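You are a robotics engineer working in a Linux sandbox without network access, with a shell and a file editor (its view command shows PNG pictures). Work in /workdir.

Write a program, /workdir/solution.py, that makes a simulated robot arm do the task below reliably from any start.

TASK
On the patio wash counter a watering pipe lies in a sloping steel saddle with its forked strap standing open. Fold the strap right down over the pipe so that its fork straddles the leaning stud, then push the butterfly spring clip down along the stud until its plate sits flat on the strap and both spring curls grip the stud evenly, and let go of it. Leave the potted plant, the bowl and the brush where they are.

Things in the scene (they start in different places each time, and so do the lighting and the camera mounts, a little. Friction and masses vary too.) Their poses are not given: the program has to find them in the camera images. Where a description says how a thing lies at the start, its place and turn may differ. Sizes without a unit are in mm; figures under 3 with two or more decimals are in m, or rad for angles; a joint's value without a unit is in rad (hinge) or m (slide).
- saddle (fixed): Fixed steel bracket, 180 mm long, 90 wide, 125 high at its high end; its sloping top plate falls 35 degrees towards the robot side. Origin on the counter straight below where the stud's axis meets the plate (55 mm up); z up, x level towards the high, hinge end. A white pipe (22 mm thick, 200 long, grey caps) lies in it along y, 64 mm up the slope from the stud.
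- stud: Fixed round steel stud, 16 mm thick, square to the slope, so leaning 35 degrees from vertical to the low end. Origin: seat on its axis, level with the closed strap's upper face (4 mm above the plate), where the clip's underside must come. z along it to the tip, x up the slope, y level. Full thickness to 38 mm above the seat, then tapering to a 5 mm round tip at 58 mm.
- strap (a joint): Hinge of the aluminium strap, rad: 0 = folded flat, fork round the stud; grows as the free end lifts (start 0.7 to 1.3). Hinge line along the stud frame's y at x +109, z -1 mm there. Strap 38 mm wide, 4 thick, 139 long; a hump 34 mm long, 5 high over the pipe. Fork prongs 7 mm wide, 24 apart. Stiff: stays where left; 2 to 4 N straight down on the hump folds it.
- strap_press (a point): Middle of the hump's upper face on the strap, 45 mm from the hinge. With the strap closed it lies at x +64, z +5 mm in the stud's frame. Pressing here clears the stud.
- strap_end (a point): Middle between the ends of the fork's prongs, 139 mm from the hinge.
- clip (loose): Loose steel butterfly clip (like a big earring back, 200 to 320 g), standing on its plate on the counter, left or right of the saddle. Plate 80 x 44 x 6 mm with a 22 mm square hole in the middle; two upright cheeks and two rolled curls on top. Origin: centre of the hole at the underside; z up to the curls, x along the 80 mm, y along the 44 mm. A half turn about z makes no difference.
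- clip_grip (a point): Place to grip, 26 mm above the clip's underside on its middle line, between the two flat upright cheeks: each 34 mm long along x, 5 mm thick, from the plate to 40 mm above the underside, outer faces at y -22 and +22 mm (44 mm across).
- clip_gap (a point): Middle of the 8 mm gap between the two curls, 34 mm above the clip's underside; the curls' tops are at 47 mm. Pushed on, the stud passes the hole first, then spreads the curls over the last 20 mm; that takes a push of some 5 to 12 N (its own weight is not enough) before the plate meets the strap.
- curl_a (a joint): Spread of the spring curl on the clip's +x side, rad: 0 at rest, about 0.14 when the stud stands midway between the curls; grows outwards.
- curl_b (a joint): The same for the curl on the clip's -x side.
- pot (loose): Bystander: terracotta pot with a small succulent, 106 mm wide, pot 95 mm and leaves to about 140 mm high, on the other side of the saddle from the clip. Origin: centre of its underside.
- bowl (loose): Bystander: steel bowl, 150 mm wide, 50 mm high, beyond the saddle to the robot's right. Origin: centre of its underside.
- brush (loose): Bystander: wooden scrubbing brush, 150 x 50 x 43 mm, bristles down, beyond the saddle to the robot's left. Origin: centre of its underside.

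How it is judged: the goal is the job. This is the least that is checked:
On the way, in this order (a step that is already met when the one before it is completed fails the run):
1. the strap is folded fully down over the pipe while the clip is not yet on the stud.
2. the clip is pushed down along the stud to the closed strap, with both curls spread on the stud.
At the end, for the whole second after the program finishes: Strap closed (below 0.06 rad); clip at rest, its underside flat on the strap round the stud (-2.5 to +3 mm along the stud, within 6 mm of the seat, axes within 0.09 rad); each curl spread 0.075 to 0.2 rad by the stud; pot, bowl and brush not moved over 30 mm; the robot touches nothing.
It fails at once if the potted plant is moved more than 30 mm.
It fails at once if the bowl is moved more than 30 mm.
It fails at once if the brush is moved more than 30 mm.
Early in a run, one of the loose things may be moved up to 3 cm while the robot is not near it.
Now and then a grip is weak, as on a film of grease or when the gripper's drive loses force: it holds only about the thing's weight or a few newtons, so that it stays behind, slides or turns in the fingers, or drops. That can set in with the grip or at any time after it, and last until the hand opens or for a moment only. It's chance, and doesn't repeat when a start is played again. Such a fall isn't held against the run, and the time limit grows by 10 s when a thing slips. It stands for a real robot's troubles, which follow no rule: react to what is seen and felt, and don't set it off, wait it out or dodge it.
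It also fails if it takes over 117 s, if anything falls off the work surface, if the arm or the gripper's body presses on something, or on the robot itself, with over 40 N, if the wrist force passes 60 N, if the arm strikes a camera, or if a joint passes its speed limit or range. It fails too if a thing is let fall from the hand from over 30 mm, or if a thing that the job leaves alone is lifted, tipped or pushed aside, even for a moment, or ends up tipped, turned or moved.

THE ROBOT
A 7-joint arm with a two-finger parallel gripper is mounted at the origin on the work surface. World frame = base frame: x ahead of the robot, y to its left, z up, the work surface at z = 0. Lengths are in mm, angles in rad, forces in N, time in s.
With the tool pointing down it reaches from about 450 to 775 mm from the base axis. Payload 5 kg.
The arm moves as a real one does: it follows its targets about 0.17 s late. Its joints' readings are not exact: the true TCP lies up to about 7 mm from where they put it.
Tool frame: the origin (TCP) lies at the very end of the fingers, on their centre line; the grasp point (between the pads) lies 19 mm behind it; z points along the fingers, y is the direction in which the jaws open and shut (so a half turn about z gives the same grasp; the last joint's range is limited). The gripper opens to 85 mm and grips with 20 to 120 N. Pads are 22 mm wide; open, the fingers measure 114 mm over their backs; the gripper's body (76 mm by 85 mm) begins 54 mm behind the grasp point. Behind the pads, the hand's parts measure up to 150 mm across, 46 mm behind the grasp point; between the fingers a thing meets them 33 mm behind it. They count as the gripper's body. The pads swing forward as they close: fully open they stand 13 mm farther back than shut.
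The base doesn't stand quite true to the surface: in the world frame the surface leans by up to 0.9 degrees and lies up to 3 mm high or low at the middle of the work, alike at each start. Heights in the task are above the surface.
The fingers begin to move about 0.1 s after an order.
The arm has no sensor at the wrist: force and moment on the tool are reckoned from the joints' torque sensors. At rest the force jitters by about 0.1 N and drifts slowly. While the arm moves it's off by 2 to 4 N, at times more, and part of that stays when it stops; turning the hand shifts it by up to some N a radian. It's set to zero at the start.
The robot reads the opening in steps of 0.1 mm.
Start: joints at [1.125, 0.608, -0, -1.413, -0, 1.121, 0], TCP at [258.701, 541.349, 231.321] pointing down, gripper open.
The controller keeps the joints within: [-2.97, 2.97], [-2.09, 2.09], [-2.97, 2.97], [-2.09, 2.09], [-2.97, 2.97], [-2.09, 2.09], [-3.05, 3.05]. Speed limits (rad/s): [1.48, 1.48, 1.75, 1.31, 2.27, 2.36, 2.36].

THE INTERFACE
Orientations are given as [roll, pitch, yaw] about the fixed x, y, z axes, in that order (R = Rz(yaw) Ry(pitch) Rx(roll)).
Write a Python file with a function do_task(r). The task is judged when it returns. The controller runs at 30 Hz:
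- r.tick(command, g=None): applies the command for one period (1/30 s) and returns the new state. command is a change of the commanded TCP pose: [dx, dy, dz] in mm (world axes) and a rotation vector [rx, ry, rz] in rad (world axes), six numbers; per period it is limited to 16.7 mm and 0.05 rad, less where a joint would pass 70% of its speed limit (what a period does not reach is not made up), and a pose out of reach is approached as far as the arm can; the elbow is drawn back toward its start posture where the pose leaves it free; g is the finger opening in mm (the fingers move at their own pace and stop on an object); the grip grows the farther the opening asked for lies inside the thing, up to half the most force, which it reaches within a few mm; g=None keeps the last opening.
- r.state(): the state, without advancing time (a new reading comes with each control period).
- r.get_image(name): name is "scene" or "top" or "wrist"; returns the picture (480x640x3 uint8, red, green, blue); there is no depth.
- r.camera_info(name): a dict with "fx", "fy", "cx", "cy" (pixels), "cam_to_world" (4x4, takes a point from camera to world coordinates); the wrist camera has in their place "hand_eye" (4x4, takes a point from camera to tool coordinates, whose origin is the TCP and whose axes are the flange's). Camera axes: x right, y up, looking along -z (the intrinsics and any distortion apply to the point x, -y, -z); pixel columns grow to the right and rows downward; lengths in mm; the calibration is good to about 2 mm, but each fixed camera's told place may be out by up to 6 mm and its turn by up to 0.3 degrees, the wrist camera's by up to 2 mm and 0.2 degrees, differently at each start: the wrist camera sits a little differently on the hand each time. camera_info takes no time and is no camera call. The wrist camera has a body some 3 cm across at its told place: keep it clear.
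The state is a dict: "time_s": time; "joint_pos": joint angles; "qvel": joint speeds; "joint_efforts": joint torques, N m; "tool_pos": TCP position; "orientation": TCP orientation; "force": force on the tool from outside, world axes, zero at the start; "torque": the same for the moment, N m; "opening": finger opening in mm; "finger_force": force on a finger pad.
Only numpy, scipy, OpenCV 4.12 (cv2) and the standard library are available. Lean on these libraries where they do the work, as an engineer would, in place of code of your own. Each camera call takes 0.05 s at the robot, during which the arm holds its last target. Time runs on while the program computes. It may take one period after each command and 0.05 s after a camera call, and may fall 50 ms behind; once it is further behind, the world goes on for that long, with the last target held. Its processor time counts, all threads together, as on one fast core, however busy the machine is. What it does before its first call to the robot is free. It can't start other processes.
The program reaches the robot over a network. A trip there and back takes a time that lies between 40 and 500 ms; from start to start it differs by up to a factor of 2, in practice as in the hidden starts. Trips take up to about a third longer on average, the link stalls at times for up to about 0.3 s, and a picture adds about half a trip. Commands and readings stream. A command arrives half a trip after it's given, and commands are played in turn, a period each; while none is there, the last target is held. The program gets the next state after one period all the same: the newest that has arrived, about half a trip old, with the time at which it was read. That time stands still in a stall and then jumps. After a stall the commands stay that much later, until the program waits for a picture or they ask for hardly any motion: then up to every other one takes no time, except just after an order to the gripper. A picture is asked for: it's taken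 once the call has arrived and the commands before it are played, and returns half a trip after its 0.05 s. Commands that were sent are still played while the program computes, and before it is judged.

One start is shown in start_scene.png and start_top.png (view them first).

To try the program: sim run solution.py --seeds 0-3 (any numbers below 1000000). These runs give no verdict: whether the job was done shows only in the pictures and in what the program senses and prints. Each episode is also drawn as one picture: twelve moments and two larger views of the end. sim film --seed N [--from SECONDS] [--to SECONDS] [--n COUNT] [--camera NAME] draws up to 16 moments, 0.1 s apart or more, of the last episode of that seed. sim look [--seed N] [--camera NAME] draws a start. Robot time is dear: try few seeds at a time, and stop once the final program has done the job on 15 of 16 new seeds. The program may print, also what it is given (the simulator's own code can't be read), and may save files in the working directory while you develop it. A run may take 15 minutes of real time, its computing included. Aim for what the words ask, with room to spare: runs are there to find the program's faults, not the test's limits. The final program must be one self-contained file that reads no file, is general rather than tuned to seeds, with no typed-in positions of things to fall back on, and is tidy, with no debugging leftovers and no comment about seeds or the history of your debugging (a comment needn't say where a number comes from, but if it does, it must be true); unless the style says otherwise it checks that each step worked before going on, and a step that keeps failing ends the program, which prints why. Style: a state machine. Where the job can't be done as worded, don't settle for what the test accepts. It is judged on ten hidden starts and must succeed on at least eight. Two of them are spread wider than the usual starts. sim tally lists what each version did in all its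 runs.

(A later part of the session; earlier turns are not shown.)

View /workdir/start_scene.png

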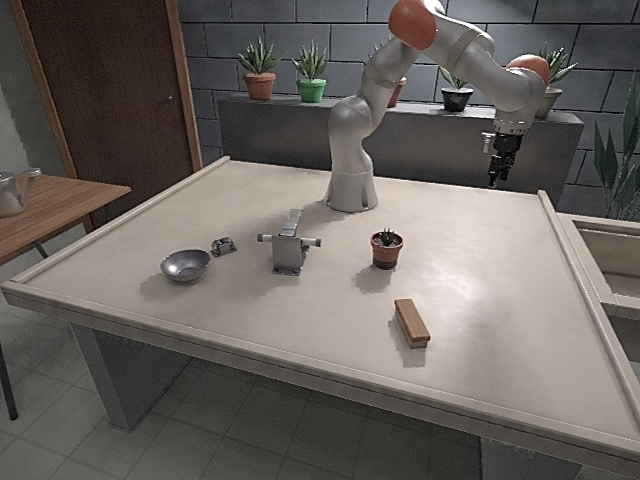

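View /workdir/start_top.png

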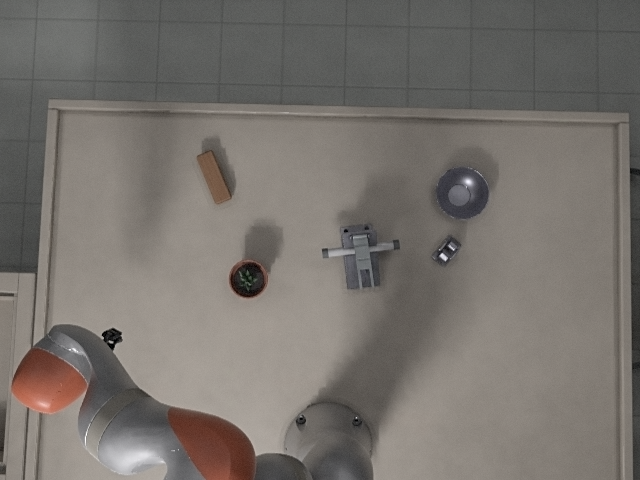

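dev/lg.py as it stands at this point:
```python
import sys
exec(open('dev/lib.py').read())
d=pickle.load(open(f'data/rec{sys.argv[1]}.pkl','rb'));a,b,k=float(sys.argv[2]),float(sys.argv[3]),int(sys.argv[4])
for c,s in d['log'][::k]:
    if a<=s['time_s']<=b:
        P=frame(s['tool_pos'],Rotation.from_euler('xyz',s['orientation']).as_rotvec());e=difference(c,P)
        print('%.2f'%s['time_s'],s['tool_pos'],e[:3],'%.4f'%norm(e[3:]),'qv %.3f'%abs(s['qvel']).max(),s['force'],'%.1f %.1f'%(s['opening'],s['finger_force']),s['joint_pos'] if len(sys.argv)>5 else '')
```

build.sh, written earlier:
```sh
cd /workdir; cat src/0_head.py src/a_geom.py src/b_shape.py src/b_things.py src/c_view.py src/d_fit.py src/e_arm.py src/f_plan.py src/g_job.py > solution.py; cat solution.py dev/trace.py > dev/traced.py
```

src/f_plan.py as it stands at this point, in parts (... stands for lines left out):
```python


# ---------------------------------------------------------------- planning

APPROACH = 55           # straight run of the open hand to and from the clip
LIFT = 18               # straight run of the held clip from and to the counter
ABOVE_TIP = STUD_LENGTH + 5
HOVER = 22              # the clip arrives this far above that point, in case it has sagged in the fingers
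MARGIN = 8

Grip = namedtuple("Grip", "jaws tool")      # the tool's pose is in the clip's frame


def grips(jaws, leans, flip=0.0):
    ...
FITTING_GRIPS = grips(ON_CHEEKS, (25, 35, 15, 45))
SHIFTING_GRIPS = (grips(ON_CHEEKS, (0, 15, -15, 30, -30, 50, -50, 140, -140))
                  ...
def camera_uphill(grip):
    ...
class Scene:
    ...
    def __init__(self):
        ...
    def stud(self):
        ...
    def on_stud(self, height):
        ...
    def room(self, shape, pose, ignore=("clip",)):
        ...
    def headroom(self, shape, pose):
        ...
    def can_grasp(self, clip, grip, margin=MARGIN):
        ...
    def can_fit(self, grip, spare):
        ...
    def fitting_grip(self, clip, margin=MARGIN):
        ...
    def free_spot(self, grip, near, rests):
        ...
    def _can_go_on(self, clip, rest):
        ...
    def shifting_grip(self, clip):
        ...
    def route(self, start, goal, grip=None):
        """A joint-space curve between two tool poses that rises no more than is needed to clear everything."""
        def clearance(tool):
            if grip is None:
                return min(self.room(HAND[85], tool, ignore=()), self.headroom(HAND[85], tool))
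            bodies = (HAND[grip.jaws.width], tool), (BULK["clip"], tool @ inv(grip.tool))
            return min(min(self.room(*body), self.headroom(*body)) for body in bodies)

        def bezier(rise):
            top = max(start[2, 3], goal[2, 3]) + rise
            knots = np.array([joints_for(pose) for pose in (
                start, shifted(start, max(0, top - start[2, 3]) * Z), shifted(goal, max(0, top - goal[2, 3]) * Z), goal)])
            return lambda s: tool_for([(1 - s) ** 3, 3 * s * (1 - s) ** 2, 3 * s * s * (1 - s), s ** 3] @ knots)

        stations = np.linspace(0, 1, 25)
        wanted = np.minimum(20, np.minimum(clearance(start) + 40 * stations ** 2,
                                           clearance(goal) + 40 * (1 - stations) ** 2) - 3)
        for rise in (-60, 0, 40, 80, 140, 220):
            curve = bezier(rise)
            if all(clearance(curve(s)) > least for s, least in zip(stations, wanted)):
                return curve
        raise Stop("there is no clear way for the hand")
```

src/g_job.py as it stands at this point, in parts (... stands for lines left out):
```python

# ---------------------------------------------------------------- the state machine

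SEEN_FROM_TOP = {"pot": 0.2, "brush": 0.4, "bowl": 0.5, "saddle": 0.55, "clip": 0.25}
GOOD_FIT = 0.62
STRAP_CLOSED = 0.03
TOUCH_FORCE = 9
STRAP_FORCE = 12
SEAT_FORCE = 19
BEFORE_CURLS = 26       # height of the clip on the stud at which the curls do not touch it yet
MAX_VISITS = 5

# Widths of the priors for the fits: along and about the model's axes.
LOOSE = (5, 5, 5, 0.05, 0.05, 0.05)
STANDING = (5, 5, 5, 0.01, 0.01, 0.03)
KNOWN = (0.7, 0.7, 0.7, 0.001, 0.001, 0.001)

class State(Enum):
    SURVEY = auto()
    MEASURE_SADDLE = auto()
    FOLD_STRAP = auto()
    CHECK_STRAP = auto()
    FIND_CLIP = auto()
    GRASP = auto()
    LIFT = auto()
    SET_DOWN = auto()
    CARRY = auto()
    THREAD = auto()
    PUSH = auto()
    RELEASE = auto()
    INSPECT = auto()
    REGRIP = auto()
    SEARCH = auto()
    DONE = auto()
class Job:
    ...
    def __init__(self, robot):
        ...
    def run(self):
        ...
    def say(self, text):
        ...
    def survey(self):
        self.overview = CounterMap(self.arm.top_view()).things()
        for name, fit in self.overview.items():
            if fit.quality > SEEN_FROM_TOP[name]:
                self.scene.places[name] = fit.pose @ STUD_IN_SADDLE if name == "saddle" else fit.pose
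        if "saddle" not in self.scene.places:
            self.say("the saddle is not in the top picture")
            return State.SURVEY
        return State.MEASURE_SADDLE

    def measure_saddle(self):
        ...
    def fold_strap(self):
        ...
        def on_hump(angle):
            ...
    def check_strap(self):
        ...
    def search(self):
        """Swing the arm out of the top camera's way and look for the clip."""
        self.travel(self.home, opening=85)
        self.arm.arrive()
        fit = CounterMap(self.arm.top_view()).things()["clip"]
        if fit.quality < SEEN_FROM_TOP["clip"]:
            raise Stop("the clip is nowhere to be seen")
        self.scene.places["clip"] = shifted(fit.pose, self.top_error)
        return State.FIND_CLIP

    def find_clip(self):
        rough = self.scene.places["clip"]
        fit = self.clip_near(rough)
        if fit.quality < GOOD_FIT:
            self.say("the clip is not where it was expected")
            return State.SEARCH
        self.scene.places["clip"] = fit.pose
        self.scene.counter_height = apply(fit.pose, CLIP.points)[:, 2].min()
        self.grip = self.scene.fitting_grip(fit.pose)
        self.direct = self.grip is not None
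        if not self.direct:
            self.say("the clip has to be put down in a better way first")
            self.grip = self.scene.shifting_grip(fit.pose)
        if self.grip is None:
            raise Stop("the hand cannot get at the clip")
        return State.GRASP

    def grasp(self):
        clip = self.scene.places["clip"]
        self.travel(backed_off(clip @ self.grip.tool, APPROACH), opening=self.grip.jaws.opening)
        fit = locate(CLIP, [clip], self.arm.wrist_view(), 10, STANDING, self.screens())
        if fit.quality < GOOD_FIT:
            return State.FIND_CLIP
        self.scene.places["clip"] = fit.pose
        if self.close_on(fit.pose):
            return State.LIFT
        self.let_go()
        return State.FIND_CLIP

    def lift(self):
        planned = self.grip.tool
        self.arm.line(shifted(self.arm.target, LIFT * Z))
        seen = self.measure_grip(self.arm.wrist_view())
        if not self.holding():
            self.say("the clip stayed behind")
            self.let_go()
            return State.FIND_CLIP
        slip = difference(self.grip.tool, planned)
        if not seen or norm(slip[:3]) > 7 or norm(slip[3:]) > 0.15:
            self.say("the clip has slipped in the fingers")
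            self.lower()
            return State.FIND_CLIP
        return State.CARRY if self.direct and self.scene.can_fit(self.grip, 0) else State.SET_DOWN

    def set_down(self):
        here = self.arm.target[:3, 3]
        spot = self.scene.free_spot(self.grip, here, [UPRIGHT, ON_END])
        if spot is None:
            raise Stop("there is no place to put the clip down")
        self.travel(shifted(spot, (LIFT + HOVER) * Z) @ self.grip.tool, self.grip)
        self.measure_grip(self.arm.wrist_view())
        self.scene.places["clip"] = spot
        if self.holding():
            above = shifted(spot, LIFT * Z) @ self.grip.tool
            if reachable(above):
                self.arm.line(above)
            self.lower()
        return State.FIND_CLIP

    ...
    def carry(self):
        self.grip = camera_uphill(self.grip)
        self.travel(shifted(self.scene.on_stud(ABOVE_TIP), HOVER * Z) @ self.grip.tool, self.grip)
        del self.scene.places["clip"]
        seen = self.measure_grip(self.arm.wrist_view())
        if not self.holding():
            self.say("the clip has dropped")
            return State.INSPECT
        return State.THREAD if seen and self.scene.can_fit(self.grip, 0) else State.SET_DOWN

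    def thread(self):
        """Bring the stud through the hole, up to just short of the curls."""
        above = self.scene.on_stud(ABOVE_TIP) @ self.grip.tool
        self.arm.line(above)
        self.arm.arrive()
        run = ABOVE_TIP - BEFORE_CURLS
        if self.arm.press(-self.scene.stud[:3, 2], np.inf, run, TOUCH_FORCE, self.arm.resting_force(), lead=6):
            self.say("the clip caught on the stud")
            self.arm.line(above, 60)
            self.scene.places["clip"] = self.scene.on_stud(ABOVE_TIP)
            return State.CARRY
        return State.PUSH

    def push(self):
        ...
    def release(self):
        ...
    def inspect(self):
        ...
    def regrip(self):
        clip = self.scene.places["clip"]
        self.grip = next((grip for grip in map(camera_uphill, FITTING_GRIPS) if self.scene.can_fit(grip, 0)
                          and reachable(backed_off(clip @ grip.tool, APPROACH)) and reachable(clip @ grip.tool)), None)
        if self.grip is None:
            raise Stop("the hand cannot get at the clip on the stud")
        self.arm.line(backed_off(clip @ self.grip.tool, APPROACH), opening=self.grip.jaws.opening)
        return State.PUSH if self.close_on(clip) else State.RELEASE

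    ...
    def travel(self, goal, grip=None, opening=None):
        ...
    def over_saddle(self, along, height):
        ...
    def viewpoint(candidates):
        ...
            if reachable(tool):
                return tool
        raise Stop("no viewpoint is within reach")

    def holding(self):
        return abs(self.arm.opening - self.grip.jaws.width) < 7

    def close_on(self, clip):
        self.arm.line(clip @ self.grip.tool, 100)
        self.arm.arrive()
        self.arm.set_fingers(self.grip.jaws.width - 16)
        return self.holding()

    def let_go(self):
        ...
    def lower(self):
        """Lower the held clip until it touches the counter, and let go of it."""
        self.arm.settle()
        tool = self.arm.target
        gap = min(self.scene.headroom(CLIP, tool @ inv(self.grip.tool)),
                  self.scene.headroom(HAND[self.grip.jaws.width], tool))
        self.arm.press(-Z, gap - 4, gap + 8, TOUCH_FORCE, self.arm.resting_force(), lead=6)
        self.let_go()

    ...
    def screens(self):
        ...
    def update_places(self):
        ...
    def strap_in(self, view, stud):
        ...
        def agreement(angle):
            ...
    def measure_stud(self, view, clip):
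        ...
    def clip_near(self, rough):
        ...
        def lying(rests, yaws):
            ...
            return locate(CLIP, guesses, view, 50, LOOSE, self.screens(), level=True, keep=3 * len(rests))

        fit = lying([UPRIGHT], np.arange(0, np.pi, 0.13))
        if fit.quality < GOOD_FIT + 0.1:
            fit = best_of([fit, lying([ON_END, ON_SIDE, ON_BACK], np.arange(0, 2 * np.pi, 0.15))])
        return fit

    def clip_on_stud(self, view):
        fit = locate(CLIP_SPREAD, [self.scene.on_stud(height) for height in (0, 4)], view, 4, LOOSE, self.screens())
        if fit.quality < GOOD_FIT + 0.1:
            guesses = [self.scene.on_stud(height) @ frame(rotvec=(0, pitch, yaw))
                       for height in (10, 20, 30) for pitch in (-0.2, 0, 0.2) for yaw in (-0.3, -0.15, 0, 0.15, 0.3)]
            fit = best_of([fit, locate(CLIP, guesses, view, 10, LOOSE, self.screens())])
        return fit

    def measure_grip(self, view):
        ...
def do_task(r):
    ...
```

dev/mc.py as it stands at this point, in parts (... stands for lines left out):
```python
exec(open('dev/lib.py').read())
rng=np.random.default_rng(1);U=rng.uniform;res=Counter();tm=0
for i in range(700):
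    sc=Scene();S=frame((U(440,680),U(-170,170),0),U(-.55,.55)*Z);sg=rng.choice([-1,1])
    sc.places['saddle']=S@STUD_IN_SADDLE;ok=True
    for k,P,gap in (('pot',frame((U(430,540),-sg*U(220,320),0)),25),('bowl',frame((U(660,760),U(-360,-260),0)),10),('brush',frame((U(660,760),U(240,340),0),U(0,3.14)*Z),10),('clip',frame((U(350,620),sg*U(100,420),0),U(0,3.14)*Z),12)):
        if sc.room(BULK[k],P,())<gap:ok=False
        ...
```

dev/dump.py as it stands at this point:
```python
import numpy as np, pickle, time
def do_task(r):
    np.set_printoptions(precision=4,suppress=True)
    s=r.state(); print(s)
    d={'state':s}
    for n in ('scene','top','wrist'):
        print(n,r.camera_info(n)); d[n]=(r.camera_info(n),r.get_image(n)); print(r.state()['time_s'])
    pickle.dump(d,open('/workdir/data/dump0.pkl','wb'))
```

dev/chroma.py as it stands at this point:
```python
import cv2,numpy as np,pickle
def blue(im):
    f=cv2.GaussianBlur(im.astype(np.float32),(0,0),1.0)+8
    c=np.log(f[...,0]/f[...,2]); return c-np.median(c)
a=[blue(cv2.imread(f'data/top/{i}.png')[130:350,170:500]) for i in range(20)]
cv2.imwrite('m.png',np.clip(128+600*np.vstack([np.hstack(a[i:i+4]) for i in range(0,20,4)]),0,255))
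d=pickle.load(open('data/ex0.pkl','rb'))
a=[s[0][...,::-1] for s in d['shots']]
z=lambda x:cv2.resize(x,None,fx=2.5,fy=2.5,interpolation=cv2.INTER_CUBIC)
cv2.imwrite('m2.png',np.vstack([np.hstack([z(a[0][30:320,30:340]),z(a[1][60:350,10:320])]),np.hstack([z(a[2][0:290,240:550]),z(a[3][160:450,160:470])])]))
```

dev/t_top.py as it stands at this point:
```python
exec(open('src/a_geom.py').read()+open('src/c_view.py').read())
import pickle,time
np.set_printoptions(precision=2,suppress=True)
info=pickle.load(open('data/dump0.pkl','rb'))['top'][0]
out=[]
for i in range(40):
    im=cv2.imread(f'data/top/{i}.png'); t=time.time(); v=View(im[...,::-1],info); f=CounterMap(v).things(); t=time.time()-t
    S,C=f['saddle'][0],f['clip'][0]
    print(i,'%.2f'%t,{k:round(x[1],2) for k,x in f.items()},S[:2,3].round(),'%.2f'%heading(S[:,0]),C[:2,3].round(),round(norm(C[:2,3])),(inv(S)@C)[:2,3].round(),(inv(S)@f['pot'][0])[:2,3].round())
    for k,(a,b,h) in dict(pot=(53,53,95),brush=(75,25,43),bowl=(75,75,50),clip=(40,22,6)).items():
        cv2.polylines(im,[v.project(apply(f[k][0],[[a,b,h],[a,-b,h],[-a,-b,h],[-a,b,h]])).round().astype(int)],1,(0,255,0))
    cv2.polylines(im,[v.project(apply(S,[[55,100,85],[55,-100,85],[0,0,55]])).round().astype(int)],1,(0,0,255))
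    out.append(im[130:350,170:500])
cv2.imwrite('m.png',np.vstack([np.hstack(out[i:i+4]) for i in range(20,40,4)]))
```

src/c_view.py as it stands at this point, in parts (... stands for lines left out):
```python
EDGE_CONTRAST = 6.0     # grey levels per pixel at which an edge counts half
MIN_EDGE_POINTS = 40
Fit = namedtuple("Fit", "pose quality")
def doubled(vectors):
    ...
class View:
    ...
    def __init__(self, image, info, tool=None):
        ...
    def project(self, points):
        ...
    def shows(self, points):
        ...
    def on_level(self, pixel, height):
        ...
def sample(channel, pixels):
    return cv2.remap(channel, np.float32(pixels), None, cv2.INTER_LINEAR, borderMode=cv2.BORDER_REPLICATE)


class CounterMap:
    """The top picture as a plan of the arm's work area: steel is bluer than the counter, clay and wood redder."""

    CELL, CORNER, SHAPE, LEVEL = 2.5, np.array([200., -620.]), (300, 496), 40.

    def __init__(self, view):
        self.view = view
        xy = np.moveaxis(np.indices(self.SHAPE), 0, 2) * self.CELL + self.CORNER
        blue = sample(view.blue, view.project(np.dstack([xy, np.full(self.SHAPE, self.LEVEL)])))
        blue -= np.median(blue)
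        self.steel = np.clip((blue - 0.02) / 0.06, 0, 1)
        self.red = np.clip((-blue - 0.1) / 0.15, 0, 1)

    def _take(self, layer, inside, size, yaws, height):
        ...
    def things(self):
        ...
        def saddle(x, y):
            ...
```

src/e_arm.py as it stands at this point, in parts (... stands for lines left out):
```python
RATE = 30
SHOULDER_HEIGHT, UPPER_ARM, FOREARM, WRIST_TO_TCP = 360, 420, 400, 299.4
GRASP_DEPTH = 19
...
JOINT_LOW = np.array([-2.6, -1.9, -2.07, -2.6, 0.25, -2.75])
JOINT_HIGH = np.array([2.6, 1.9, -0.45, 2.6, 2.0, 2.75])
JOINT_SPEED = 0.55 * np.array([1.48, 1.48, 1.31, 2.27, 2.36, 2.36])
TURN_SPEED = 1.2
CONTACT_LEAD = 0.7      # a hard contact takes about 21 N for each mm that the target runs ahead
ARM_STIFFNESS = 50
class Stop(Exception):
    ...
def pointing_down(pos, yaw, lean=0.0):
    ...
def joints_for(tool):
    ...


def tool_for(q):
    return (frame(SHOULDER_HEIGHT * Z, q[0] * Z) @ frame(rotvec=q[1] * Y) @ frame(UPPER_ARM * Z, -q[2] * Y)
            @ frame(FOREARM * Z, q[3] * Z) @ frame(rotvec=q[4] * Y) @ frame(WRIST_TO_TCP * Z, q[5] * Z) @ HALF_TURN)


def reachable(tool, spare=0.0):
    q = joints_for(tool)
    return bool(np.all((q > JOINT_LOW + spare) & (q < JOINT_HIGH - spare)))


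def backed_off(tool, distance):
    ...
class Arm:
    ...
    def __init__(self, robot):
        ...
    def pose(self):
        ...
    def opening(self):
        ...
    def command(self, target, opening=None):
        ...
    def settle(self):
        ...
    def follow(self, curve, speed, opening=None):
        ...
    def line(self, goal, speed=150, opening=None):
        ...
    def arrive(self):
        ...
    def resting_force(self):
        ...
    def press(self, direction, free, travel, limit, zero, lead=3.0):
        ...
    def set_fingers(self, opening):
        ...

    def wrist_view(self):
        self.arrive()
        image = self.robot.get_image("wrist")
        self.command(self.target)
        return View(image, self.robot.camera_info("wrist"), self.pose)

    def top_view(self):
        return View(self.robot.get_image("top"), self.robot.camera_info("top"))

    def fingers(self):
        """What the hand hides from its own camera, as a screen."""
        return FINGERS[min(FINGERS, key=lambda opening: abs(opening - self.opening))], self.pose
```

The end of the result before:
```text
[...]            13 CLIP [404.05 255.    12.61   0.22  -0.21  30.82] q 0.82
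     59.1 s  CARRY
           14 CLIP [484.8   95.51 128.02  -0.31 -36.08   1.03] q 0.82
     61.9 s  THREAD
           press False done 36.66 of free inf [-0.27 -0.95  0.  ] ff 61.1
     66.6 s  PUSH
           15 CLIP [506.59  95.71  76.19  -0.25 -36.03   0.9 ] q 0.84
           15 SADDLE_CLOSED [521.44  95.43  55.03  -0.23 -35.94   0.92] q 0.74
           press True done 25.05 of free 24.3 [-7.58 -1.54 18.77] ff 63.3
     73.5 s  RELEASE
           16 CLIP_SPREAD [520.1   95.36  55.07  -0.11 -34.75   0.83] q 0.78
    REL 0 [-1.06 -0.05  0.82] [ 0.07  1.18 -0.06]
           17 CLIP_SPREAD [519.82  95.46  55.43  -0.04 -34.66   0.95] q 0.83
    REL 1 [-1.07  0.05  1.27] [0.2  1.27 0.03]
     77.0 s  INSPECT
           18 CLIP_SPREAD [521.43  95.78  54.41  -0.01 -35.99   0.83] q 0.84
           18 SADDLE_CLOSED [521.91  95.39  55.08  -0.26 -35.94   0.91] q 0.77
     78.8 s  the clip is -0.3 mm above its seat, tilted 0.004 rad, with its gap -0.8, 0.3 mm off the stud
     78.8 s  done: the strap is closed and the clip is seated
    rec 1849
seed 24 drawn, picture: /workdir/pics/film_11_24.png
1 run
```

```bash
cd /workdir; python3 dev/lg.py 1849 38.3 41.5 3; python3 -c "
import pickle,cv2,numpy as np
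o=[]
for n,i in ((21746,9),(97816,13),(1849,16)):
    d=pickle.load(open(f'data/rec{n}.pkl','rb'));a,b=[d['views'][k][0][130:430,200:440,::-1] for k in (i,i+1)]
    print(d['views'][i][2][:3,3]-d['views'][i+1][2][:3,3])
    g=lambda x:cv2.cvtColor(x,cv2.COLOR_BGR2GRAY)
    o.append(np.hstack([a,b,np.dstack([g(a),g(a),g(b)])]))
cv2.imwrite('m.png',cv2.resize(np.vstack(o),None,fx=2,fy=2,interpolation=cv2.INTER_CUBIC))"
```

View /workdir/m.png

```text
38.38 [399.34 244.76   8.24] [-0.01  0.    0.01] 0.0000 qv 0.007 [0.39 1.19 1.68] 68.0 0.0 
38.48 [399.35 244.77   8.26] [-0.02 -0.   -0.02] 0.0001 qv 0.005 [0.29 1.26 1.66] 68.0 0.0 
38.58 [399.34 244.78   8.26] [-0.01 -0.01 -0.02] 0.0001 qv 0.005 [0.3  1.14 1.6 ] 63.4 0.0 
38.70 [399.38 244.73   8.25] [-0.05  0.04 -0.01] 0.0001 qv 0.003 [0.47 1.03 1.76] 44.9 0.0 
38.79 [399.3  244.78   8.45] [ 0.03 -0.01 -0.21] 0.0003 qv 0.003 [0.46 1.29 8.44] 43.3 60.8 
38.89 [399.31 244.74   8.42] [ 0.02  0.03 -0.17] 0.0003 qv 0.004 [0.82 1.61 6.68] 43.3 60.6 
38.99 [399.31 244.75   8.3 ] [ 0.02  0.02 -0.06] 0.0002 qv 0.003 [0.33 0.96 3.92] 43.8 15.5 
39.08 [399.32 244.74   8.28] [ 0.01  0.02 -0.04] 0.0001 qv 0.005 [0.18 1.29 3.68] 43.9 11.7 
39.19 [399.32 244.77   8.27] [ 0.   -0.   -0.03] 0.0001 qv 0.005 [0.22 1.35 3.77] 43.9 11.6 
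39.28 [399.32 244.72   8.28] [0.01 0.04 2.6 ] 0.0001 qv 0.004 [0.26 1.32 3.65] 43.9 11.6 
39.39 [399.31 244.75   8.25] [0.02 0.02 8.99] 0.0001 qv 0.003 [0.21 1.33 3.72] 43.9 11.6 
39.50 [399.32 244.74   8.29] [ 0.01  0.03 15.32] 0.0001 qv 0.005 [0.24 1.3  3.74] 43.9 11.6 
39.59 [399.33 244.73   8.3 ] [-0.01  0.04 17.95] 0.0001 qv 0.005 [0.23 1.2  1.83] 43.9 11.5 
39.69 [399.28 244.71   9.61] [ 0.05  0.05 16.63] 0.0001 qv 0.048 [0.16 1.36 0.29] 43.9 11.0 
39.79 [399.28 244.69  13.73] [ 0.05  0.08 12.51] 0.0002 qv 0.096 [ 0.59  0.72 -0.78] 43.9 9.6 
39.88 [399.28 244.73  18.4 ] [0.05 0.04 7.85] 0.0002 qv 0.102 [-0.09  1.94  0.31] 43.9 8.0 
39.99 [399.38 244.78  23.58] [-0.06 -0.01  2.66] 0.0001 qv 0.053 [ 0.06  2.46 -1.37] 43.8 11.4 
40.08 [399.37 244.78  25.28] [-0.04 -0.01  0.96] 0.0001 qv 0.016 [-0.53  1.3  -1.09] 43.6 11.6 
40.19 [399.33 244.79  25.96] [ 0.   -0.03  0.28] 0.0001 qv 0.007 [-0.6   1.43 -1.12] 43.6 11.6 
41.23 [399.3  244.79  26.21] [ 0.03 -0.03  0.03] 0.0001 qv 0.003 [-0.93  1.43 -1.46] 43.6 11.6 
41.34 [399.31 244.75  26.21] [0.01 0.01 0.03] 0.0001 qv 0.002 [-0.89  1.36 -1.45] 43.6 11.6 
41.44 [399.29 244.74  26.21] [ 0.04  0.03 -0.47] 0.0001 qv 0.002 [-0.84  1.29 -1.48] 43.6 11.6 
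[-0.41123377  0.01458016  0.06377434]
[-0.44893117 -0.10170419  0.01958306]
[-0.41034108 -0.08963597  0.05303979]
```

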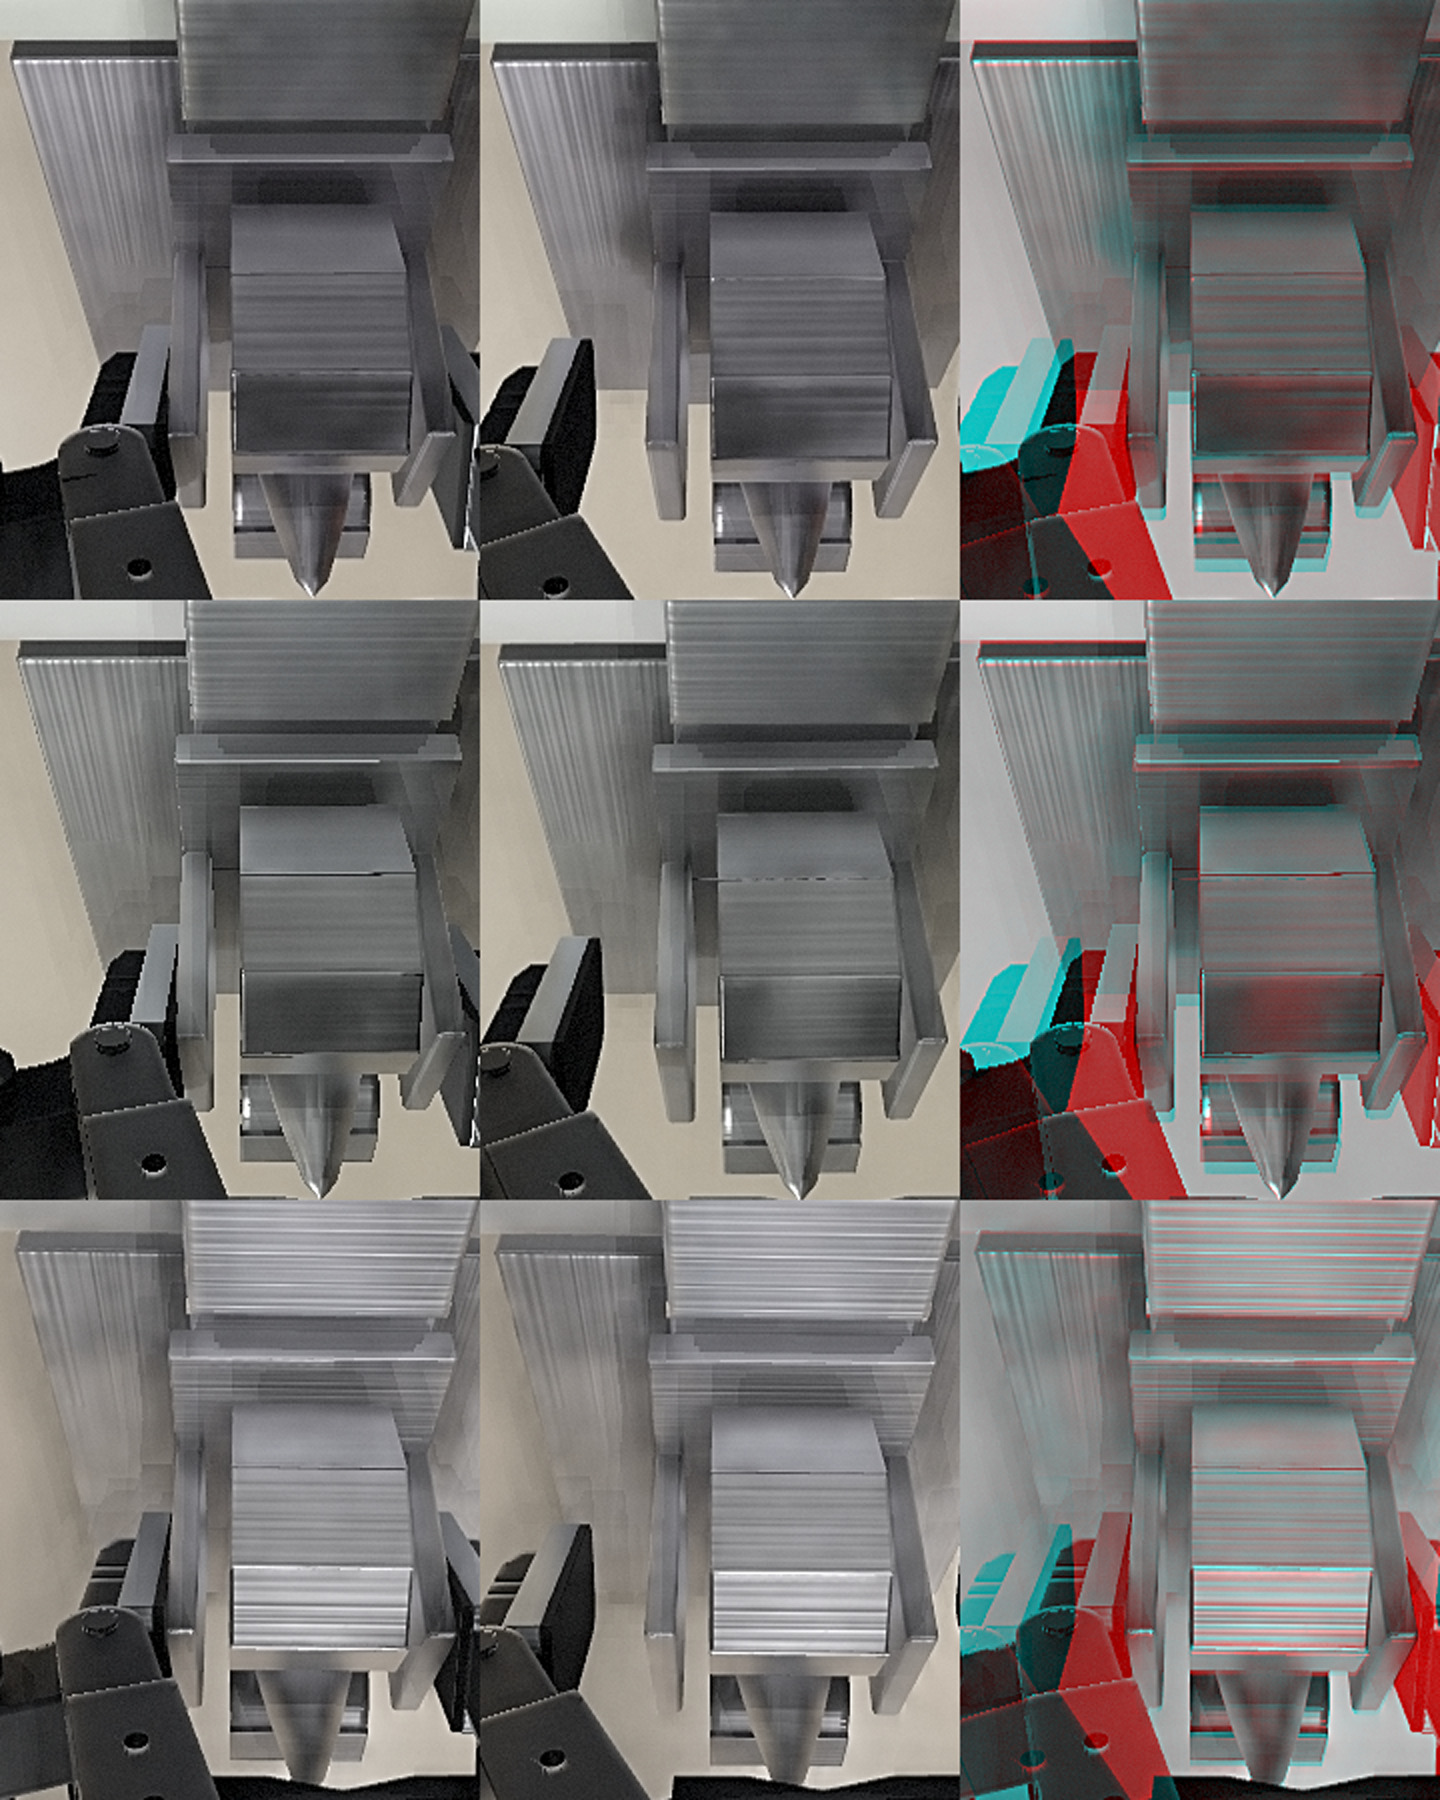

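```bash
cd /workdir; cat > dev/sub.py <<'E'
def sub(f,*prs):
    s=open(f).read()
    for a,b in prs:
        assert a in s,a
        s=s.replace(a,b)
    open(f,'w').write(s)
def between(f,a,b,new):
    s=open(f).read();i=s.index(a);j=s.index(b,i) if b else len(s);open(f,'w').write(s[:i]+new+s[j:])
E
python3 - <<'E'
exec(open('dev/sub.py').read())
between('src/f_plan.py','        def bezier(rise):',None,'''        def detour(end, rise, swerve):
            away = (end[:3, 3] - apply(self.stud, 64 * X)) * (1, 1, 0)
            up = max(0, max(start[2, 3], goal[2, 3]) + rise - end[2, 3])
            return np.clip(joints_for(shifted(end, up * Z + swerve * away / norm(away))), JOINT_LOW, JOINT_HIGH)

        def bezier(rise, leaving, coming):
            knots = np.array([joints_for(start), detour(start, rise, leaving), detour(goal, rise, coming),
                              joints_for(goal)])
            return lambda s: tool_for([(1 - s) ** 3, 3 * s * (1 - s) ** 2, 3 * s * s * (1 - s), s ** 3] @ knots)

        stations, ends = np.linspace(0, 1, 31), (clearance(start), clearance(goal))
        wanted = np.minimum(20, np.minimum(ends[0] + 40 * stations ** 2, ends[1] + 40 * (1 - stations) ** 2) - 3)
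        curves = [bezier(rise, *swerves) for swerves in ((0, 0), (120, 0), (0, 120), (240, 0), (0, 240))
                  for rise in (-60, 0, 40, 80, 140)]
        for limits in (wanted, np.full(len(stations), min(7, *ends) - 3)):
            for curve in curves:
                if all(clearance(curve(s)) > least for s, least in zip(stations, limits)):
                    return curve
        raise Stop("there is no clear way for the hand")
''')
sub('src/f_plan.py',('STUD_LENGTH + 5','STUD_LENGTH + 3'),('that rises no more than is needed to clear everything','that clears everything with the least detour'))
between('src/g_job.py','        above = self.scene.on_stud(ABOVE_TIP) @ self.grip.tool\n        self.arm.line(above)','            self.say("the clip caught','''        above, inward = self.scene.on_stud(ABOVE_TIP) @ self.grip.tool, -self.scene.stud[:3, 2]
        zero = self.arm.resting_force()
        self.arm.line(above, 70)
        if (self.arm.press(inward, np.inf, ABOVE_TIP - TIP_IN_HOLE, CATCH_FORCE, zero, lead=2)
                or self.arm.press(inward, np.inf, TIP_IN_HOLE - BEFORE_CURLS, CATCH_FORCE, zero, lead=6)):
''')
sub('src/g_job.py',('STRAP_FORCE = 12\n','CATCH_FORCE = 11\nSTRAP_FORCE = 12\n'),
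('BEFORE_CURLS = 26       # height of the clip on the stud at which the curls do not touch it yet\n','''FIRM_GRIP = 35
TIP_IN_HOLE = 55        # height of the clip on the stud at which the tip is inside the hole
BEFORE_CURLS = 26       # height at which the curls do not touch the stud yet
'''),
('''        return self.holding()

''','''        return self.holding_firmly()

'''),
('''    def close_on(''','''    def holding_firmly(self):
        return self.holding() and self.arm.state["finger_force"] > FIRM_GRIP

    def close_on('''),
('''            return State.LIFT
        self.let_go()''','''            return State.LIFT
        self.say("the grip is empty or weak")
        self.let_go()'''),
('''        if not seen or norm(slip[:3]) > 7 or norm(slip[3:]) > 0.15:
            self.say("the clip has slipped in the fingers")''','''        if not (seen and self.holding_firmly()) or norm(slip[:3]) > 7 or norm(slip[3:]) > 0.15:
            self.say("the clip is slipping in the fingers")'''),
('''        self.arm.press(-Z, gap - 4, gap + 8, TOUCH_FORCE''','''        if gap > 2.5:
            self.arm.press(-Z, gap - 3, gap + 4, TOUCH_FORCE'''),
('''[self.scene.on_stud(height) for height in (0, 4)], view, 4, LOOSE, self.screens())''','''guesses, view, 3, LOOSE, self.screens(), keep=len(guesses))'''),
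('''    def clip_on_stud(self, view):
''','''    def clip_on_stud(self, view):
        guesses = [self.scene.on_stud(height) for height in (-1.5, 0, 1.5, 3, 6)]
'''))
E
sh build.sh; python3 dev/mc.py; cat > dev/t2.py <<'E'
exec(open('dev/lib.py').read())
info=pickle.load(open('data/dump0.pkl','rb'))['top'][0];q=[]
for i in range(40):
    m=CounterMap(View(cv2.imread(f'data/top/{i}.png')[...,::-1],info));f=m.things()
    g=m._take(m.steel, lambda x, y: (abs(x) < 40) & (abs(y) < 22), 65, np.arange(0,3.14,.1), 20);q.append([v.quality for v in f.values()]+[g.quality,*g.pose[:2,3]])
print(list(f),np.min(q,0),np.max(q,0));print(np.array(q)[:12,-3:])
E
python3 dev/t2.py
cat > dev/inject.py <<'E'
# development only: loosen the fingers DELAY s into STATE, for DUR s or until the hand is opened
_inj=dict(n=None,done=False,g=None)
_st=getattr(Job,STATE)
def _s(self):
    if _inj['n'] is None:_inj['n']=0
    return _st(self)
setattr(Job,STATE,_s)
_c2=Arm.command
def _c3(self,t,o=None):
    if o is not None:_inj['g']=o
    if _inj['n'] is not None and not _inj['done']:
        _inj['n']+=1;k=_inj['n']/30-DELAY
        if k>DUR or (k>0 and _inj['g']>LOOSEN): _inj['done']=True;o=_inj['g']
        elif k>0:o=LOOSEN
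    _c2(self,t,o)
Arm.command=_c3
E
cat > dev/inj.sh <<'E'
cd /workdir; (cat dev/traced.py; echo "STATE,DELAY,DUR,LOOSEN='$2',$3,$4,$5"; cat dev/inject.py) > dev/injected_$1.py; sim run dev/injected_$1.py --seeds $1 | awk '/LIFT/{p=1} p||NR<4'
E
sh dev/inj.sh 2 carry 2.2 9 47; sh dev/inj.sh 3 carry 1.2 9 47
```

```text
Counter({'direct': 434, 'shift44': 22, 'shift73': 17, 'shift24': 2}) 0.1393449306488037
['brush', 'pot', 'bowl', 'saddle', 'clip'] [  0.67   0.35   0.83   0.82   0.64   0.14 207.13 583.92] [  0.9    0.61   0.94   0.89   0.86   0.69 943.22 609.22]
[[  0.25 219.78 604.16]
 [  0.43 217.25 609.22]
 [  0.61 234.95 604.16]
 [  0.58 234.95 586.45]
 [  0.63 234.95 604.16]
 [  0.58 232.43 604.16]
 [  0.27 300.72 604.16]
 [  0.68 234.95 604.16]
 [  0.42 234.95 604.16]
 [  0.57 234.95 604.16]
 [  0.67 234.95 604.16]
 [  0.64 227.37 599.1 ]]
seed 2: ran (75.77 s, 7.49 s of it while the program computed)
  peaks (forces smoothed over 0.04 s; joint_speed as a share of its limit): {'wrist_N': 20.28, 'joint_speed': 0.49}
  printed:
     24.6 s  LIFT
           6 CLIP [ 469.8  -202.56   17.49   -0.19   -0.54   22.18] q 0.84
     26.6 s  CARRY
           7 CLIP [532.6   75.15 129.53   0.32 -32.87 -17.83] q 0.26
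           7 CLIP [565.07  69.32 113.38   1.48 -58.55 -19.45] q 0.49
     30.1 s  SET_DOWN
           8 CLIP [ 480.55  -69.21   42.61    1.07   -0.04 -100.11] q 0.17
           8 CLIP [483.1  -89.69  33.44  -0.12 -43.65 -99.03] q 0.03
           press False done 21.60 of free 15.0 [-2.   -1.2   0.53] ff 0.0
     46.9 s  FIND_CLIP
           9 CLIP [427.59 -11.46  -0.57   0.17  -0.86 171.42] q 0.00
           9 CLIP [ 393.07 -125.68   38.7  -172.96   81.5  -140.24] q 0.04
     50.7 s  the clip is not where it was expected
     50.7 s  SEARCH
     55.2 s  FIND_CLIP
           11 CLIP [162.33 579.17   0.27  -0.86   0.05  51.46] q 0.00
           11 CLIP [ 148.12  559.91   39.97 -174.48   81.51 -122.34] q 0.01
     58.6 s  the clip is not where it was expected
     58.6 s  SEARCH
     61.3 s  FIND_CLIP
           13 CLIP [156.47 577.71  -1.43  -1.08   0.15  51.5 ] q 0.00
           13 CLIP [ 164.85  574.49   46.89  179.8    -0.11 -119.49] q 0.02
     64.6 s  the clip is not where it was expected
     64.6 s  SEARCH
     67.3 s  FIND_CLIP
           15 CLIP [156.46 577.86  -1.47  -0.84  -0.1   51.03] q 0.00
           15 CLIP [ 256.93  522.72   40.25 -170.29   81.87  -59.02] q 0.03
     70.7 s  the clip is not where it was expected
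     70.7 s  SEARCH
     73.2 s  stopped in FIND_CLIP: no success after 5 tries
    rec 35033
seed 2 drawn, picture: /workdir/pics/film_12_2.png
1 run
seed 3: ran (111.91 s, 4.54 s of it while the program computed)
  peaks (forces smoothed over 0.04 s; joint_speed as a share of its limit): {'wrist_N': 26.01, 'joint_speed': 0.51}
  printed:
     23.8 s  LIFT
           6 CLIP [457.24 334.27  14.52   0.44   0.32  38.68] q 0.85
     25.6 s  CARRY
           7 CLIP [522.58 -57.26 128.05   1.81 -33.95   3.13] q 0.15
           7 CLIP [539.56 -51.73 155.72  -0.31 -80.18   4.64] q 0.16
     29.2 s  SET_DOWN
           8 CLIP [469.11  76.35  40.03   0.11   0.     7.74] q 0.05
           8 CLIP [491.17  84.76  31.64  -1.13 -34.02   6.89] q 0.03
           press False done 21.59 of free 15.0 [-1.77 -1.24  0.6 ] ff 0.0
     44.1 s  FIND_CLIP
           9 CLIP [411.2  115.08  -3.46  -0.67   0.38   7.63] q 0.01
           9 CLIP [ 500.77   31.76   33.86 -168.38   81.3  -158.48] q 0.15
     46.9 s  the clip is not where it was expected
     46.9 s  SEARCH
     50.7 s  FIND_CLIP
           11 CLIP [562.19  26.34  -2.55   0.06   0.2   12.69] q 0.83
     55.7 s  the clip has to be put down in a better way first
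     55.7 s  GRASP
           12 CLIP [559.33  25.43  -3.47  -0.15  -0.04  12.7 ] q 0.81
     63.0 s  LIFT
           13 CLIP [558.19  23.76  13.51  -0.14   0.15  12.1 ] q 0.72
     64.9 s  SET_DOWN
           14 CLIP [474.72  71.62  37.24  -0.22  -0.1    8.7 ] q 0.79
           press True done 19.13 of free 15.0 [-2.03  0.82  9.77] ff 69.5
     75.8 s  FIND_CLIP
           15 CLIP [478.35  74.33  -1.96  -0.21  -0.63   9.16] q 0.84
     79.7 s  GRASP
           16 CLIP [477.72  74.77  -2.27   0.57  -0.79   8.58] q 0.77
     85.9 s  LIFT
           17 CLIP [476.9   75.88  15.99   0.21  -0.15   8.15] q 0.82
     88.2 s  CARRY
           18 CLIP [524.56 -62.6  128.4    0.05 -35.88   4.3 ] q 0.80
     91.2 s  THREAD
           press False done 5.70 of free inf [-0.39 -0.07 -1.88] ff 61.1
           press False done 28.60 of free inf [ 1.52  0.16 -3.31] ff 61.1
     98.3 s  PUSH
           19 CLIP [544.94 -61.45  78.07  -0.67 -35.77   4.68] q 0.80
           19 SADDLE_CLOSED [560.26 -60.65  57.12  -0.53 -35.69   4.38] q 0.69
           press True done 24.03 of free 24.5 [-8.9   0.   19.76] ff 63.6
    105.5 s  RELEASE
    108.0 s  INSPECT
           20 CLIP_SPREAD [559.22 -60.27  56.71   0.09 -35.22   4.98] q 0.87
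           20 SADDLE_CLOSED [560.3  -60.65  57.13  -0.56 -35.68   4.42] q 0.71
    110.1 s  the clip is 0.3 mm above its seat, tilted 0.019 rad, with its gap -0.8, -0.1 mm off the stud
    110.1 s  done: the strap is closed and the clip is seated
    rec 9999
seed 3 drawn, picture: /workdir/pics/film_13_3.png
1 run
```

```bash
cd /workdir; python3 -c "
import pickle,cv2,numpy as np
d=pickle.load(open('data/rec35033.pkl','rb'));a=[d['views'][k][0][...,::-1] for k in (7,10)]
cv2.imwrite('m.png',np.hstack(a))"; sim film --seed 2 --from 28.6 --to 33 --n 12 --camera wrist
```

View /workdir/m.png

```text
picture: /workdir/pics/part_0_2.png
```

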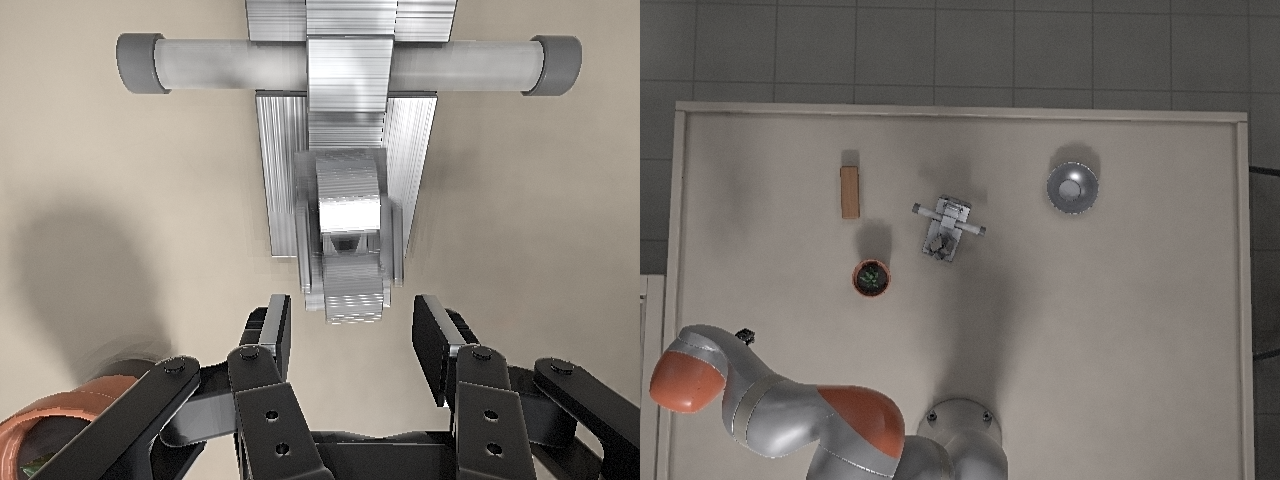

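```bash
cd /workdir; python3 - <<'E'
exec(open('dev/sub.py').read())
sub('src/c_view.py',('''    def __init__(self, view):
        self.view = view
''','''    def __init__(self, view, skeleton):
        """The arm, given by points along its links, is blanked out."""
        self.view = view
'''),('''        blue = sample(view.blue, view.project(np.dstack([xy, np.full(self.SHAPE, self.LEVEL)])))
        blue -= np.median(blue)
''','''        pixels = view.project(np.dstack([xy, np.full(self.SHAPE, self.LEVEL)]))
        in_sight = np.ones_like(view.blue)
        for point in skeleton:
            radius = self.ARM_RADIUS * view.focal[0] / apply(view.to_camera, point)[2]
            cv2.circle(in_sight, np.int32(view.project(point)), int(radius), 0, -1)
        blue = sample(view.blue, pixels)
        blue = (blue - np.median(blue)) * sample(in_sight, pixels)
'''),('''    CELL, CORNER, SHAPE, LEVEL = 2.5, np.array([200., -620.]), (300, 496), 40.
''','''    CELL, CORNER, SHAPE = 2.5, np.array([200., -620.]), (300, 496)
    LEVEL = 40.0
    ARM_RADIUS = 100
'''))
sub('src/e_arm.py',('''    def top_view(self):
        return View(self.robot.get_image("top"), self.robot.camera_info("top"))
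''','''    def top_map(self):
        view = View(self.robot.get_image("top"), self.robot.camera_info("top"))
        return CounterMap(view, skeleton_for(self.target))
'''),('''def reachable(''','''def skeleton_for(tool):
    """Points along the arm, from the shoulder to the TCP."""
    turn, shoulder = joints_for(tool)[:2]
    elbow = apply(frame(SHOULDER_HEIGHT * Z, turn * Z) @ frame(rotvec=shoulder * Y), UPPER_ARM * Z)
    ends = np.array([SHOULDER_HEIGHT * Z, elbow, apply(tool, -WRIST_TO_TCP * Z), tool[:3, 3]])
    return np.linspace(ends[:-1], ends[1:], 8).reshape(-1, 3)


def reachable('''))
sub('src/g_job.py',('CounterMap(self.arm.top_view())','self.arm.top_map()'),
('''return abs(self.arm.opening - self.grip.jaws.width) < 7''','''return abs(self.arm.opening - self.grip.jaws.width) < 7 and self.arm.state["finger_force"] > 0.5'''),
('''            raise Stop("the clip is nowhere to be seen")
''','''            self.say("the clip is not on the counter")
            self.travel(self.over_saddle(-25, 175))
            return State.INSPECT
'''),
('''            self.say("the clip is not where it was expected")
''','''            self.say("the clip is not where it was expected")
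            del self.scene.places["clip"]
'''),
('''        self.scene.places["clip"] = spot
        if self.holding():
            above = shifted(spot, LIFT * Z) @ self.grip.tool
            if reachable(above):
                self.arm.line(above)
            self.lower()
        return''','''        if not self.holding():
            self.say("the clip has dropped")
            return State.SEARCH
        above = shifted(spot, 9 * Z) @ self.grip.tool
        if seen and reachable(above) and self.scene.headroom(HAND[self.grip.jaws.width], above) > 9:
            self.arm.line(above)
        self.lower()
        return'''),
('''        self.measure_grip(self.arm.wrist_view())
''','''        seen = self.measure_grip(self.arm.wrist_view())
'''),
('''        del self.scene.places["clip"]
        seen''','''        seen'''),
('''            self.scene.places["clip"] = self.scene.on_stud(ABOVE_TIP)
''',''),
('''        return State.CARRY if self.direct''','''        del self.scene.places["clip"]
        return State.CARRY if self.direct'''),
('''        gap = min(self.scene.headroom(CLIP, tool @ inv(self.grip.tool)),
                  self.scene.headroom(HAND[self.grip.jaws.width], tool))
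''','''        clip = tool @ inv(self.grip.tool)
        gap = min(self.scene.headroom(CLIP, clip), self.scene.headroom(HAND[self.grip.jaws.width], tool))
        self.scene.places["clip"] = shifted(clip, -gap * Z)
'''),
('CATCH_FORCE, zero, lead=6','CATCH_FORCE, zero, lead=9'),
('''            guesses = [self.scene.on_stud(height) @ frame(rotvec=(0, pitch, yaw))
                       for height in (10, 20, 30) for pitch in (-0.2, 0, 0.2) for yaw in (-0.3, -0.15, 0, 0.15, 0.3)]
''','''            guesses = [self.scene.on_stud(height) @ frame(rotvec=pitch * Y) @ frame(rotvec=yaw * Z)
                       for height in (11, 19) for pitch in (0, 0.1) for yaw in np.linspace(-1.5, 1.5, 25)]
'''),
('''        self.arm.line(backed_off(clip @ self.grip.tool, APPROACH), opening=self.grip.jaws.opening)
''','''        del self.scene.places["clip"]
        self.arm.line(backed_off(clip @ self.grip.tool, APPROACH), opening=self.grip.jaws.opening)
'''))
sub('dev/t2.py',('info));','info),skeleton_for(pointing_down((258.7,541.3,231.3),1.125)));'))
E
sh build.sh; python3 dev/t2.py;  sh dev/inj.sh 2 carry 2.2 0.35 47; sh dev/inj.sh 4 carry 2.3 0.35 47
```

```text
['brush', 'pot', 'bowl', 'saddle', 'clip'] [   0.67    0.35    0.83    0.82    0.64    0.    217.25 -587.24] [  0.9    0.61   0.94   0.89   0.86   0.36 950.81 604.16]
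[[   0.    510.67  336.03]
 [   0.18  948.28  583.92]
 [   0.08  950.81 -584.71]
 [   0.07  315.9   563.69]
 [   0.11  945.75 -584.71]
 [   0.    447.43  376.5 ]
 [   0.05  950.81 -584.71]
 [   0.12  950.81 -584.71]
 [   0.08  950.81 -584.71]
 [   0.21  948.28  583.92]
 [   0.01  558.73  -61.1 ]
 [   0.09  950.81  581.39]]
seed 2: ran (96.49 s, 3.91 s of it while the program computed)
  peaks (forces smoothed over 0.04 s; joint_speed as a share of its limit): {'wrist_N': 37.73, 'joint_speed': 0.47}
  printed:
     24.8 s  LIFT
           6 CLIP [ 468.4  -203.11   14.56   -0.25    2.76   22.36] q 0.50
           6 CLIP [ 469.94 -202.53   -0.17   -0.15   -0.59   22.33] q 0.83
     26.8 s  the clip is slipping in the fingers
     28.9 s  FIND_CLIP
           7 CLIP [ 471.78 -202.61   -1.19   -0.68   -0.56   22.47] q 0.79
     31.9 s  GRASP
           8 CLIP [ 470.08 -202.55   -0.44    0.01   -0.65   22.53] q 0.87
     38.1 s  LIFT
           9 CLIP [ 469.35 -201.56   17.49   -0.18   -0.52   22.22] q 0.84
     40.0 s  CARRY
     43.4 s  the clip has dropped
     43.4 s  INSPECT
           11 CLIP_SPREAD [573.03  62.64  52.46  -0.13 -38.83 -18.9 ] q 0.46
           11 CLIP [574.22  69.06  59.71   2.21 -33.11 -18.71] q 0.53
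     45.8 s  the clip is not on the stud
     45.8 s  SEARCH
     49.5 s  FIND_CLIP
           13 CLIP [295.62 144.25  -4.35  -0.57   0.81 166.64] q 0.81
     53.8 s  GRASP
           14 CLIP [296.48 144.93  -3.08   0.26   0.72 166.09] q 0.85
     59.6 s  LIFT
           15 CLIP [296.87 146.1   15.5    0.66   0.53 165.77] q 0.83
     61.5 s  CARRY
           16 CLIP [533.32  75.53 127.19   0.14 -35.07 -18.53] q 0.81
     64.4 s  THREAD
           press False done 5.60 of free inf [-2.43  2.5  -1.31] ff 61.1
           press False done 28.61 of free inf [-1.26  1.4   1.44] ff 61.1
     70.7 s  PUSH
           17 CLIP [553.49  69.02  78.42   0.12 -35.61 -18.33] q 0.78
           17 SADDLE_CLOSED [567.19  64.41  54.99   0.17 -35.25 -18.46] q 0.69
           press True done 25.33 of free 26.0 [-14.54   0.72  20.64] ff 64.5
     78.7 s  RELEASE
     81.2 s  INSPECT
           18 CLIP_SPREAD [566.28  64.29  53.38  -0.04 -35.82 -18.19] q 0.84
           18 SADDLE_CLOSED [567.18  64.6   55.3    0.2  -35.27 -18.45] q 0.73
     83.4 s  the clip is -1.1 mm above its seat, tilted 0.010 rad, with its gap -2.1, -0.5 mm off the stud
     83.4 s  REGRIP
     86.9 s  PUSH
           19 CLIP [565.77  65.7   54.74   0.44 -35.14 -18.76] q 0.73
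           19 SADDLE_CLOSED [566.9   64.44  54.98   0.27 -35.28 -18.49] q 0.72
           press True done 0.26 of free -0.9 [-10.02  -0.23  16.35] ff 65.6
     90.0 s  RELEASE
     92.5 s  INSPECT
           20 CLIP_SPREAD [566.79  64.65  55.1    0.01 -35.35 -18.19] q 0.87
           20 SADDLE_CLOSED [567.16  64.58  55.41   0.28 -35.29 -18.47] q 0.66
     94.7 s  the clip is -0.0 mm above its seat, tilted 0.002 rad, with its gap -0.5, 0.0 mm off the stud
     94.7 s  done: the strap is closed and the clip is seated
    rec 35033
seed 2 drawn, picture: /workdir/pics/film_14_2.png
1 run
seed 4: ran (72.82 s, 2.92 s of it while the program computed)
  peaks (forces smoothed over 0.04 s; joint_speed as a share of its limit): {'wrist_N': 33.41, 'joint_speed': 0.37}
  printed:
     24.8 s  LIFT
           6 CLIP [458.3  399.66  11.07   0.36   0.15 168.79] q 0.85
     26.5 s  CARRY
     32.2 s  the clip has dropped
     32.2 s  INSPECT
           8 CLIP_SPREAD [525.98  12.85  51.51  -0.42 -37.88 -18.89] q 0.40
           8 CLIP [527.64  19.17  55.38   1.83 -37.73 -19.61] q 0.41
     34.0 s  the clip is not on the stud
     34.0 s  SEARCH
     37.6 s  FIND_CLIP
           10 CLIP [495.62 195.04  -2.7   -0.04   0.33 113.01] q 0.74
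     41.8 s  GRASP
           11 CLIP [492.92 193.22  -5.34  -0.11  -0.39 112.91] q 0.78
     48.2 s  LIFT
           12 CLIP [491.65 191.96  12.46   0.13  -0.23 113.02] q 0.79
     49.9 s  CARRY
           13 CLIP [487.84  26.14 125.42   1.   -34.43 -19.27] q 0.81
     54.4 s  THREAD
           press False done 5.71 of free inf [ 1.62 -2.01 -0.41] ff 61.1
           press False done 28.67 of free inf [ 1.71 -1.15  0.41] ff 61.1
     59.8 s  PUSH
           14 CLIP [506.83  19.63  74.79   0.27 -34.54 -18.95] q 0.80
           14 SADDLE_CLOSED [521.24  14.72  54.62   0.44 -34.76 -18.94] q 0.67
           press True done 24.34 of free 23.7 [-10.1    1.9   17.07] ff 63.2
     66.9 s  RELEASE
     69.2 s  INSPECT
           15 CLIP_SPREAD [521.    14.84  55.44  -0.02 -35.62 -18.4 ] q 0.76
           15 SADDLE_CLOSED [521.37  15.2   54.32   0.42 -34.8  -18.92] q 0.68
     71.1 s  the clip is 1.1 mm above its seat, tilted 0.014 rad, with its gap -0.0, -0.4 mm off the stud
     71.1 s  done: the strap is closed and the clip is seated
    rec 64786
seed 4 drawn, picture: /workdir/pics/film_15_4.png
1 run
```

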